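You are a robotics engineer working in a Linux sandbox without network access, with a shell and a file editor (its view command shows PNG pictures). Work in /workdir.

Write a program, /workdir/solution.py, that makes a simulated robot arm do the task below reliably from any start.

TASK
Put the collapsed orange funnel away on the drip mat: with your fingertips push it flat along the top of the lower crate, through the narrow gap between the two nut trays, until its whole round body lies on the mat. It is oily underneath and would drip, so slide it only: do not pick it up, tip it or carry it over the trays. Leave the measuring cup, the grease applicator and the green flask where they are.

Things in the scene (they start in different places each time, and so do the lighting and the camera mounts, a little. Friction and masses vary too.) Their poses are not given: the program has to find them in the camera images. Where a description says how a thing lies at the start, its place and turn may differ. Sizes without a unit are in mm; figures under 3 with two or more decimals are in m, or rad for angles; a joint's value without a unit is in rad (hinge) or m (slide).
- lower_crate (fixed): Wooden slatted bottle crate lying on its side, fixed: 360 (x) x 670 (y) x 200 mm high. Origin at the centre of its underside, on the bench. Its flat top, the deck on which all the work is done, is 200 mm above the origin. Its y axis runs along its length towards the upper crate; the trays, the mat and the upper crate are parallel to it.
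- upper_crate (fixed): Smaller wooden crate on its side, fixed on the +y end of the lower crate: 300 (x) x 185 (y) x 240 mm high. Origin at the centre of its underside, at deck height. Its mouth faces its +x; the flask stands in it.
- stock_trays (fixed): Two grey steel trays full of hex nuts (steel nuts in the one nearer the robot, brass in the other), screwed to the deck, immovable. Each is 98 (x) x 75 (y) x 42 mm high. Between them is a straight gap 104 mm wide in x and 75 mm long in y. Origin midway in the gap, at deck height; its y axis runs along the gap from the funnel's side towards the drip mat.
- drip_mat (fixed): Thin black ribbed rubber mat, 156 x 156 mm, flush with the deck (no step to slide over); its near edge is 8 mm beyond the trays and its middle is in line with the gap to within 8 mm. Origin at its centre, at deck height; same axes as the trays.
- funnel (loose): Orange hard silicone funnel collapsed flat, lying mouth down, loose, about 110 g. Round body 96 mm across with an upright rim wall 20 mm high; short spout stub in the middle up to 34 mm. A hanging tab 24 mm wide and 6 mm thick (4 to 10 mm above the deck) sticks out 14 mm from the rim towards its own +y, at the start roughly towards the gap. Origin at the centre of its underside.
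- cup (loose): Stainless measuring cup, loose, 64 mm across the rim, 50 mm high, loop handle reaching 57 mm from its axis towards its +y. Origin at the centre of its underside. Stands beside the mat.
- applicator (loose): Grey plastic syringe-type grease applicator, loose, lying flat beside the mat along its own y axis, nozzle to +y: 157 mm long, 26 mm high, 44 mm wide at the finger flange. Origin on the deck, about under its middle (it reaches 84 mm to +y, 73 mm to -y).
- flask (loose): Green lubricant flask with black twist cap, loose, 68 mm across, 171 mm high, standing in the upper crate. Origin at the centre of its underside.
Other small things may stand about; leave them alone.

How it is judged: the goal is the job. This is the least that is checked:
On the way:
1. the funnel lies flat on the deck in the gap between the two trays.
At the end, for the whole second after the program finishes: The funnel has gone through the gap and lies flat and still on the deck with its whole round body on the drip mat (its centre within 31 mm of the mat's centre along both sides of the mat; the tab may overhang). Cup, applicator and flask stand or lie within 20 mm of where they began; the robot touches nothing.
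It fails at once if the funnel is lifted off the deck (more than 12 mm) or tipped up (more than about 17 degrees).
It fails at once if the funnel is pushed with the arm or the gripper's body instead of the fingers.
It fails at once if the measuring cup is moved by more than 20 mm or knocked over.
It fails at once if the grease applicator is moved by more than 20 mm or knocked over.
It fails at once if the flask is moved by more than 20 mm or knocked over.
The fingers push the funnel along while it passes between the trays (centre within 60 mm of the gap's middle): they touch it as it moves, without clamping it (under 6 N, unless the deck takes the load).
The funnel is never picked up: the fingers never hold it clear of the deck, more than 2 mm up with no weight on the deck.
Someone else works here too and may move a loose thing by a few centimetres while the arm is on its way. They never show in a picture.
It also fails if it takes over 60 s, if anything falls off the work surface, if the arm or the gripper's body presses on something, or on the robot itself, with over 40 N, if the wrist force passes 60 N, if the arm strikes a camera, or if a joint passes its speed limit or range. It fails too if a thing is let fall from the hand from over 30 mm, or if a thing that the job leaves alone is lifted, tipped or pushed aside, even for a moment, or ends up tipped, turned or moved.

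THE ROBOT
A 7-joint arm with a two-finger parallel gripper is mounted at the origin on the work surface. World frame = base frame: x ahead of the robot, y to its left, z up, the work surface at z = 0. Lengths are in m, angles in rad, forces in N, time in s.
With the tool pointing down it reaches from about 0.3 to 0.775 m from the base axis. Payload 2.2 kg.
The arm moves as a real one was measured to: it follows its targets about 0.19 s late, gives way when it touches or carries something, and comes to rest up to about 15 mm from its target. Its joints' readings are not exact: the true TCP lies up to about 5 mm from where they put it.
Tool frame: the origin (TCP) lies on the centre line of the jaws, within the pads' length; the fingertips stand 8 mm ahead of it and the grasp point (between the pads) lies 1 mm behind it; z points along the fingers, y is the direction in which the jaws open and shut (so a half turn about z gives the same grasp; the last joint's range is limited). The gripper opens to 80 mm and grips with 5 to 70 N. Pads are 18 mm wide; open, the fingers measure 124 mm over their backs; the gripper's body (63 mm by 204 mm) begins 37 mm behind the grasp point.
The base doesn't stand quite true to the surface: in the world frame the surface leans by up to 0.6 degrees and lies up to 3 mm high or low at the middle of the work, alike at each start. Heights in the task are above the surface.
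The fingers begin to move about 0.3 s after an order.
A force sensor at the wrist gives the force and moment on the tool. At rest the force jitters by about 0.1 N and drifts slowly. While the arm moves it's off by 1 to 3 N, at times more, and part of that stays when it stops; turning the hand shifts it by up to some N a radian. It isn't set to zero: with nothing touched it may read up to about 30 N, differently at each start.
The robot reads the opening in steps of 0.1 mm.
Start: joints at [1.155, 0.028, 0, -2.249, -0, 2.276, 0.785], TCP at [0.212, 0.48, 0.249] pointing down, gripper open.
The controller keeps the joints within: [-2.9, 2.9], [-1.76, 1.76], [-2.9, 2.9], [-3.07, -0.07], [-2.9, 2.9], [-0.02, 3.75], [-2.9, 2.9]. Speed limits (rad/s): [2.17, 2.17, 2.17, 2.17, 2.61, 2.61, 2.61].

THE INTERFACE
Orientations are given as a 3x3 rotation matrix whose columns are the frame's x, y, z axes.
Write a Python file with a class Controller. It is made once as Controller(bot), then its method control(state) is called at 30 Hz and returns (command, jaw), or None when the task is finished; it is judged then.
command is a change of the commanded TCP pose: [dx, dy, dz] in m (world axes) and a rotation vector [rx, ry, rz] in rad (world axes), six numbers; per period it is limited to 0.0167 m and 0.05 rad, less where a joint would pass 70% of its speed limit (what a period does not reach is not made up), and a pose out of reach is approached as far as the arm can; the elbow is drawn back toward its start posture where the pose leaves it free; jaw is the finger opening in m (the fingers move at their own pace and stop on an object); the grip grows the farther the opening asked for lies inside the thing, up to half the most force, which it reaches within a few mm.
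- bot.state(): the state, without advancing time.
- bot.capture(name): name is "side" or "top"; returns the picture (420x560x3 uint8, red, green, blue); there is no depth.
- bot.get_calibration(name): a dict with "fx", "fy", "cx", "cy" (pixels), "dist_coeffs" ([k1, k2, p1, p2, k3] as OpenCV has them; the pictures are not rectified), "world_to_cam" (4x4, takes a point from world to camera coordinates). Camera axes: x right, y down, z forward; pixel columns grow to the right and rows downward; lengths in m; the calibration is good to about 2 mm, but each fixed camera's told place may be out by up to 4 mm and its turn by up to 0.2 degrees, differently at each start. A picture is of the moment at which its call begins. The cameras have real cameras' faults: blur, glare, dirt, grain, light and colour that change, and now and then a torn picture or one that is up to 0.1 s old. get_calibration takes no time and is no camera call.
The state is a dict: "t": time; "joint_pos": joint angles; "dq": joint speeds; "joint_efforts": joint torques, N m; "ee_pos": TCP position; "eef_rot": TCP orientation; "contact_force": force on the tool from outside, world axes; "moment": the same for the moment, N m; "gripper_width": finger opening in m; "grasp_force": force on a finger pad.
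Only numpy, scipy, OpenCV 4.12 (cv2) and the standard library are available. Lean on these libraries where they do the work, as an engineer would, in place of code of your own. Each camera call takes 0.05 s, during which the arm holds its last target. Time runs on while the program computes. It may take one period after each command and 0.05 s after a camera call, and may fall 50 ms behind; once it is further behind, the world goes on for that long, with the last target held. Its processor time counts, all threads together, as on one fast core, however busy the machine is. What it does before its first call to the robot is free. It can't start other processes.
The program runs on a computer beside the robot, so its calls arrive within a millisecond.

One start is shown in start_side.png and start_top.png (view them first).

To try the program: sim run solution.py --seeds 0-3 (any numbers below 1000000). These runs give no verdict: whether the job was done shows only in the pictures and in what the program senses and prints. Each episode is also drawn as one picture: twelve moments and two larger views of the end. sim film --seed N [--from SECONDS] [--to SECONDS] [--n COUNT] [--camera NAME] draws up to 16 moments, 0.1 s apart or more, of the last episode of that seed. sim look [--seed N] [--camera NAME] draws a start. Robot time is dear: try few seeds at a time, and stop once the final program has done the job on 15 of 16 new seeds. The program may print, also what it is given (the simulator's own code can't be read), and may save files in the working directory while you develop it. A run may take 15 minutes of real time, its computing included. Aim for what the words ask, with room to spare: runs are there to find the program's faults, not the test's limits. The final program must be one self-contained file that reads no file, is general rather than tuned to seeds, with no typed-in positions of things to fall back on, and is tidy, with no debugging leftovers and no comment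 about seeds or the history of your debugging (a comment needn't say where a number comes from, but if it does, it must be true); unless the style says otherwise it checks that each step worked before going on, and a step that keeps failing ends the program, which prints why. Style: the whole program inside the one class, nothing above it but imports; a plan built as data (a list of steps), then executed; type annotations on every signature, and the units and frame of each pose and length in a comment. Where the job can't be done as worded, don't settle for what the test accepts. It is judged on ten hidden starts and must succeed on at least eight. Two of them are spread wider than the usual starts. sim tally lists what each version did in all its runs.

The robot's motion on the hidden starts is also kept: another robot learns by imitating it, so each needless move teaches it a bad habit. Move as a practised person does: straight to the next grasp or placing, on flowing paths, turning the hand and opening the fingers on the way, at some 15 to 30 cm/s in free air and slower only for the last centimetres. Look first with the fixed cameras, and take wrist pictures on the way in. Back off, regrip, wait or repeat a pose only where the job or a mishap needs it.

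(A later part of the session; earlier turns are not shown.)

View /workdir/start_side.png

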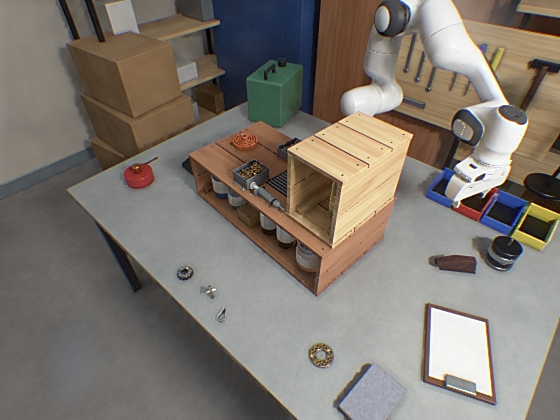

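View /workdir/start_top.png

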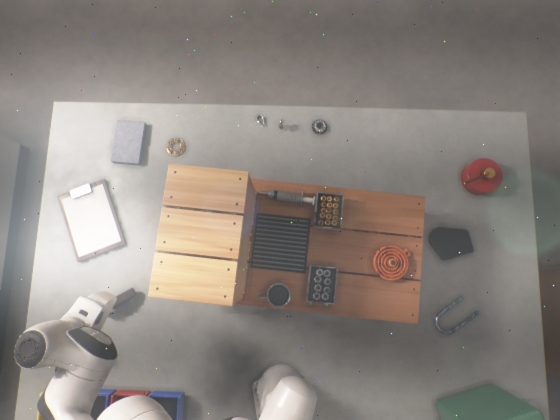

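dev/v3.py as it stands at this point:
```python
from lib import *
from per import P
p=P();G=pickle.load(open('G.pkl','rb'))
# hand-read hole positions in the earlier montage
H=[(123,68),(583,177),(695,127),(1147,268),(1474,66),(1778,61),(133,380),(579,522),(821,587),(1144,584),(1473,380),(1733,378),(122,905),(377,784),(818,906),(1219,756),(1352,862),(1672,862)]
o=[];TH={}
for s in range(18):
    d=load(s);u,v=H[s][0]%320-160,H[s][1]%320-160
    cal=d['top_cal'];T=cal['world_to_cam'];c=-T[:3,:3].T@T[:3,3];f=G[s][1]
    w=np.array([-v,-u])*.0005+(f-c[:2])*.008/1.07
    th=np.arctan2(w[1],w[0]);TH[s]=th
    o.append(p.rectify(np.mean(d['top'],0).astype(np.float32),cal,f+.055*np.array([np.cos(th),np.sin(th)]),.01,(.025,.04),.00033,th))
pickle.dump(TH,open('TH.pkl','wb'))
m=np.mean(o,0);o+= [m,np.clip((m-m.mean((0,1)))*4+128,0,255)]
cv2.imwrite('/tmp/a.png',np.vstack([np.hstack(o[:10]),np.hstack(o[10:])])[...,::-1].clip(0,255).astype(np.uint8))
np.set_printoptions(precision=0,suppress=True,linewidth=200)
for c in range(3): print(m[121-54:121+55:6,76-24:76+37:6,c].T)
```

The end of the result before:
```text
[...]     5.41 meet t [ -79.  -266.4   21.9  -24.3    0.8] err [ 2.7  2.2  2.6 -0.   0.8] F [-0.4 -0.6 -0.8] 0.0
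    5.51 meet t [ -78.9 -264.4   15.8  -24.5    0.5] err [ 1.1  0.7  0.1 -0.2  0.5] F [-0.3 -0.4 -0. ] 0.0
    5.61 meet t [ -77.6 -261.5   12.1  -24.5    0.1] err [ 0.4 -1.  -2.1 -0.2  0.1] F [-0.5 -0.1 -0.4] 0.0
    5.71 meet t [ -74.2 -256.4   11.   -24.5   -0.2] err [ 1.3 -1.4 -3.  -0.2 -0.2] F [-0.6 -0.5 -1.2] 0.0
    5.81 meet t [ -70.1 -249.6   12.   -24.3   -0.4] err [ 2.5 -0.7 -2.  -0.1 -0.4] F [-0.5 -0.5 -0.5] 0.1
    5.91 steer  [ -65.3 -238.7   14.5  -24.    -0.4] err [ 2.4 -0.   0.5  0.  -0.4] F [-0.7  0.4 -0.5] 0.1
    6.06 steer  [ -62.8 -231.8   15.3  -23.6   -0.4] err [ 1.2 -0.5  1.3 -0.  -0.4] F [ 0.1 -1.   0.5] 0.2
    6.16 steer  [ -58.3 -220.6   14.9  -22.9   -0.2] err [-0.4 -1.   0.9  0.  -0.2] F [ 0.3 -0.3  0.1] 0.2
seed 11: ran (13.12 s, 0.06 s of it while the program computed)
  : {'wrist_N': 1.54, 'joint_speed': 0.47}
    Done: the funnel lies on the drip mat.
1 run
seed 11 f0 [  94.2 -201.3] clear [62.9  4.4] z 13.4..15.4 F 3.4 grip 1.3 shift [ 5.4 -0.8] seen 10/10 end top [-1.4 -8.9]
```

```bash
cd /workdir; sim run solution.py --seeds 200-207 | grep -v printed | sed 's/peaks.*limit)//'
```

```text
seed 200: ran (12.01 s, 0.06 s of it while the program computed)
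  : {'wrist_N': 1.28, 'joint_speed': 0.37}
    Done: the funnel lies on the drip mat.
seed 201: ran (12.47 s, 0.09 s of it while the program computed)
  : {'wrist_N': 1.4, 'joint_speed': 0.4}
    Done: the funnel lies on the drip mat.
seed 202: ran (11.52 s, 0.07 s of it while the program computed)
  : {'wrist_N': 2.38, 'joint_speed': 0.37}
    Done: the funnel lies on the drip mat.
seed 203: ran (12.15 s)
  : {'wrist_N': 1.32, 'joint_speed': 0.37}
    Done: the funnel lies on the drip mat.
seed 204: ran (11.06 s, 0.06 s of it while the program computed)
  : {'wrist_N': 1.3, 'joint_speed': 0.36}
    Done: the funnel lies on the drip mat.
seed 205: ran (12.01 s, 0.06 s of it while the program computed)
  : {'wrist_N': 3.84, 'joint_speed': 0.36}
    Done: the funnel lies on the drip mat.
seed 206: ran (12.56 s, 0.06 s of it while the program computed)
  : {'wrist_N': 1.32, 'joint_speed': 0.41}
    Done: the funnel lies on the drip mat.
seed 207: ran (12.37 s, 0.06 s of it while the program computed)
  : {'wrist_N': 1.29, 'joint_speed': 0.36}
    Done: the funnel lies on the drip mat.
seed 200 drawn, picture: /workdir/pics/film_68_200.png
seed 201 drawn, picture: /workdir/pics/film_68_201.png
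seed 202 drawn, picture: /workdir/pics/film_68_202.png
seed 203 drawn, picture: /workdir/pics/film_68_203.png
seed 204 drawn, picture: /workdir/pics/film_68_204.png
seed 205 drawn, picture: /workdir/pics/film_68_205.png
seed 206 drawn, picture: /workdir/pics/film_68_206.png
seed 207 drawn, picture: /workdir/pics/film_68_207.png
8 run
```

```bash
cd /workdir; sim run solution.py --seeds 208-215 | grep -v -e printed -e drawn | sed 's/peaks.*limit)//'; for s in $(seq 200 215); do sim film --seed $s --from 0 --to 0.1 --n 1 --camera top; done | tail -2; python3 -c "
import cv2,glob
print([cv2.imread(f).shape for f in glob.glob('pics/*_215.png')],glob.glob('pics/*_215.png'))"
```

View /workdir/pics/film_68_205.png

```text
seed 208: ran (11.52 s)
  : {'wrist_N': 1.24, 'joint_speed': 0.38}
    Done: the funnel lies on the drip mat.
seed 209: ran (10.85 s, 0.08 s of it while the program computed)
  : {'wrist_N': 1.26, 'joint_speed': 0.35}
    Done: the funnel lies on the drip mat.
seed 210: ran (11.77 s)
  : {'wrist_N': 1.31, 'joint_speed': 0.27}
    Done: the funnel lies on the drip mat.
seed 211: ran (12.27 s, 0.07 s of it while the program computed)
  : {'wrist_N': 1.23, 'joint_speed': 0.36}
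    Done: the funnel lies on the drip mat.
seed 212: ran (12.84 s, 0.07 s of it while the program computed)
  : {'wrist_N': 1.37, 'joint_speed': 0.39}
    Done: the funnel lies on the drip mat.
seed 213: ran (12.07 s, 0.12 s of it while the program computed)
  : {'wrist_N': 1.29, 'joint_speed': 0.37}
    Done: the funnel lies on the drip mat.
seed 214: ran (12.73 s, 0.05 s of it while the program computed)
  : {'wrist_N': 1.25, 'joint_speed': 0.44}
    Done: the funnel lies on the drip mat.
seed 215: ran (11.83 s, 0.1 s of it while the program computed)
  : {'wrist_N': 1.37, 'joint_speed': 0.39}
    Done: the funnel lies on the drip mat.
8 run
picture: /workdir/pics/part_14_214.png
picture: /workdir/pics/part_15_215.png
[(1125, 1200, 3), (450, 1200, 3)] ['pics/film_76_215.png', 'pics/part_15_215.png']
```

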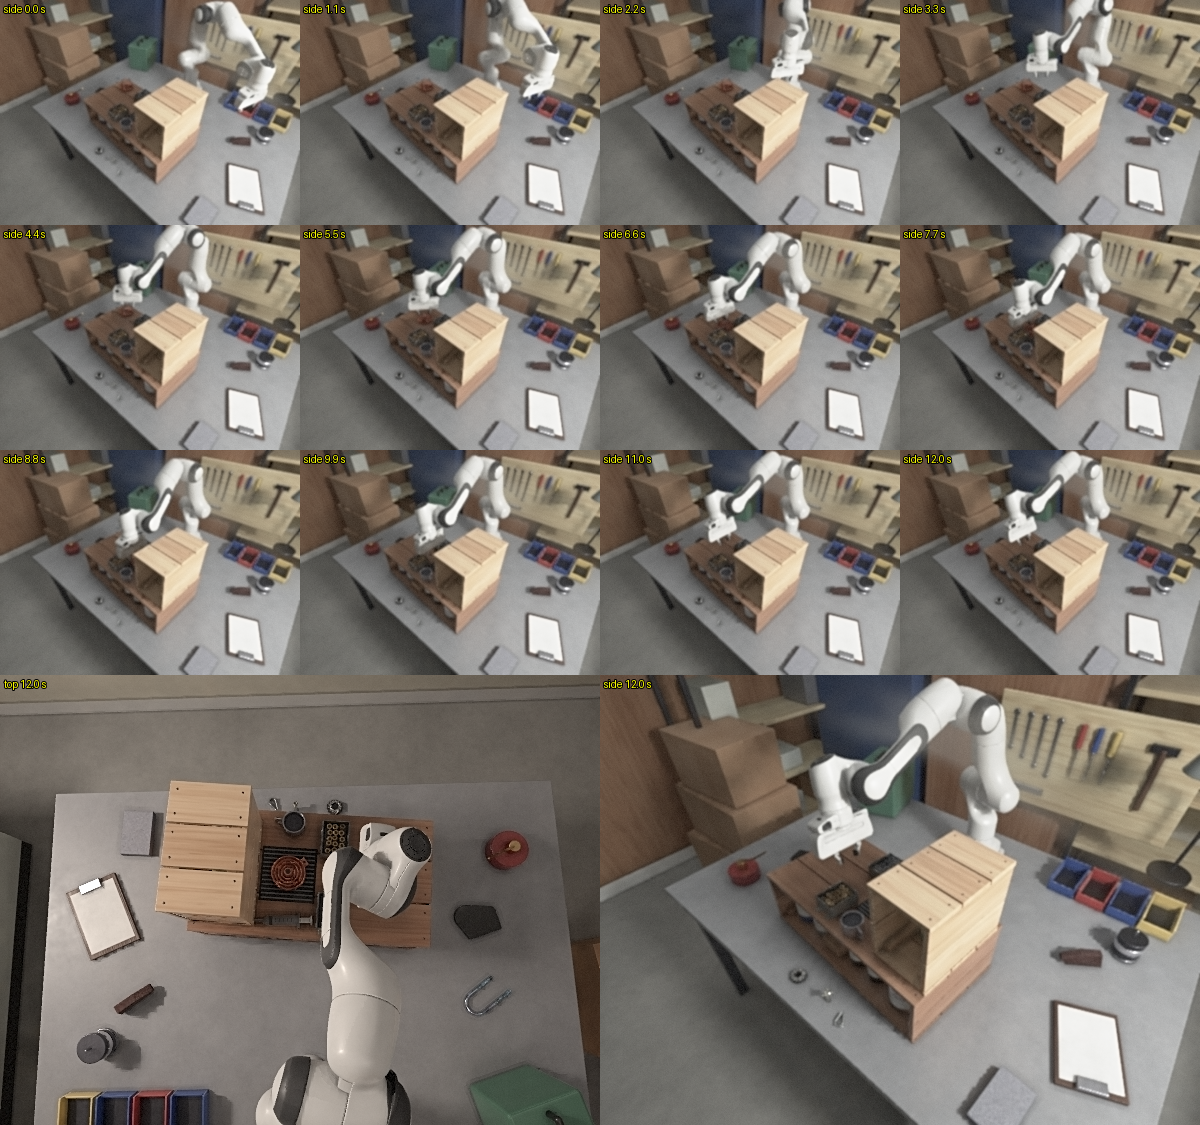

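```bash
cd /workdir; python3 - <<'E'
import cv2,glob,numpy as np
o=[]
for s in range(200,216):
    a=cv2.imread(glob.glob(f'pics/part_*_{s}.png')[0])[:,:600];b=cv2.imread(glob.glob(f'pics/film_*_{s}.png')[0])[675:,:600]
    c=np.hstack([cv2.resize(x[115:345,200:440],None,fx=1,fy=1) if i==0 else x[115:345,200:440] for i,x in enumerate((a,b))]).copy();cv2.putText(c,str(s),(3,18),0,.6,(0,255,255),2);o.append(c)
cv2.imwrite('/tmp/a.png',cv2.resize(np.vstack([np.hstack(o[i:i+4]) for i in range(0,16,4)]),None,fx=1.04,fy=1.04))
E
sim tally solution.py | tail -8; rm -rf __pycache__
```

View /tmp/a.png

```text
version 7, dev/logged.py: 8 runs, on seeds 100-107; peak wrist force 13 N, highest fall 1 mm, largest shift of a thing to be left alone 0 mm
version 8, dev/logged.py: 4 runs, on seeds 0,2,102-103; peak wrist force 2 N, highest fall 0 mm, largest shift of a thing to be left alone 0 mm
version 9, dev/logged.py: 4 runs, on seeds 2-3,12-13; peak wrist force 8 N, highest fall 0 mm, largest shift of a thing to be left alone 0 mm
version 10, dev/logged.py: 4 runs, on seeds 1,5,10,17; peak wrist force 3 N, highest fall 0 mm, largest shift of a thing to be left alone 0 mm
version 11, dev/logged.py: 2 runs, on seeds 12,103; peak wrist force 6 N, highest fall 0 mm, largest shift of a thing to be left alone 0 mm
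version 12, dev/logged.py: 2 runs, on seeds 1,5; peak wrist force 2 N, highest fall 0 mm, largest shift of a thing to be left alone 0 mm
version 13, dev/logged.py: 1 runs, on seeds 11; peak wrist force 2 N, highest fall 0 mm, largest shift of a thing to be left alone 0 mm
version 14, solution.py as it stands: 16 runs, on seeds 200-215; peak wrist force 4 N, highest fall 0 mm, largest shift of a thing to be left alone 0 mm
```

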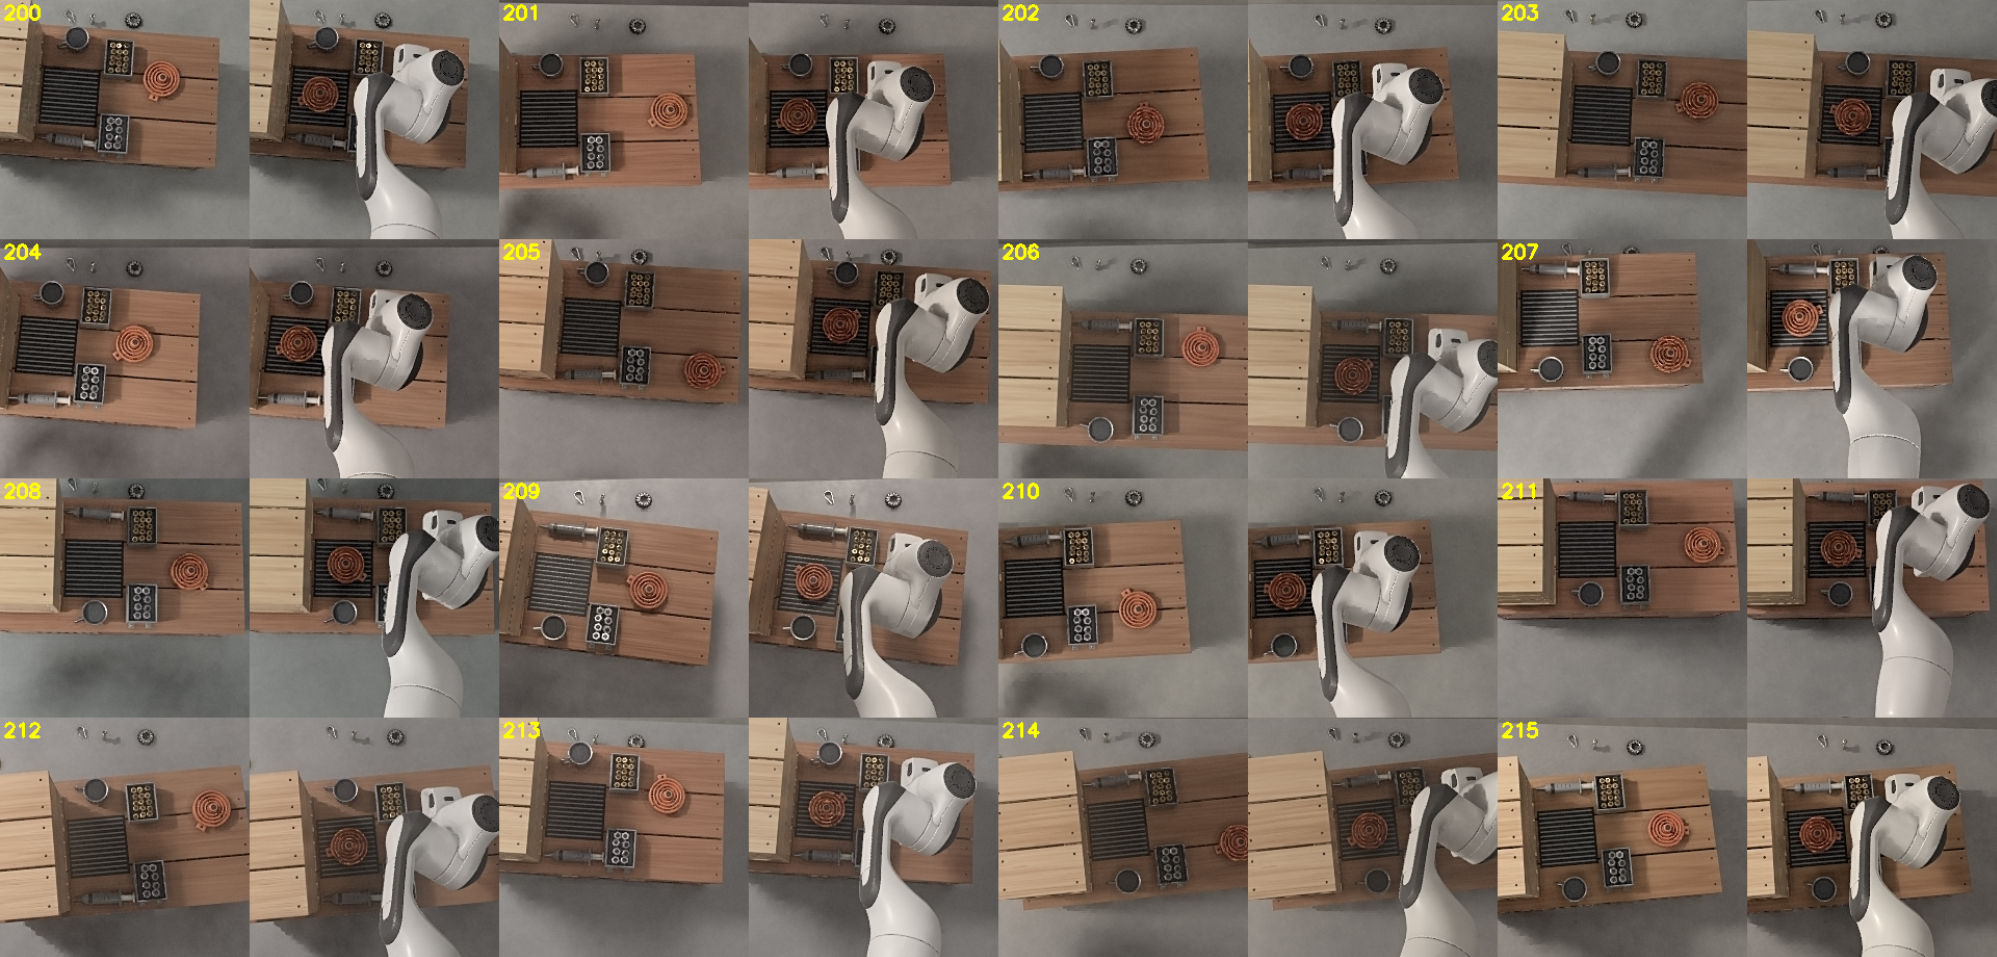

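```bash
cd /workdir; sim tally | head -8
```

```text
versions 1-2: 18 runs
version 3, dev/exp.py: 3 runs, on seeds 3-5; peak wrist force 7 N, highest fall 0 mm, largest shift of a thing to be left alone 0 mm
version 4, dev/exp2.py: 6 runs, on seeds 9-14; peak wrist force 23 N, highest fall 0 mm, largest shift of a thing to be left alone 0 mm
version 5, dev/logged.py: 4 runs, on seeds 0,2,13,16; peak wrist force 30 N, highest fall 0 mm, largest shift of a thing to be left alone 0 mm
version 6, dev/logged.py: 4 runs, on seeds 0,2,13,16; peak wrist force 1 N, highest fall 0 mm, largest shift of a thing to be left alone 0 mm
version 7, dev/logged.py: 8 runs, on seeds 100-107; peak wrist force 13 N, highest fall 1 mm, largest shift of a thing to be left alone 0 mm
version 8, dev/logged.py: 4 runs, on seeds 0,2,102-103; peak wrist force 2 N, highest fall 0 mm, largest shift of a thing to be left alone 0 mm
version 9, dev/logged.py: 4 runs, on seeds 2-3,12-13; peak wrist force 8 N, highest fall 0 mm, largest shift of a thing to be left alone 0 mm
```

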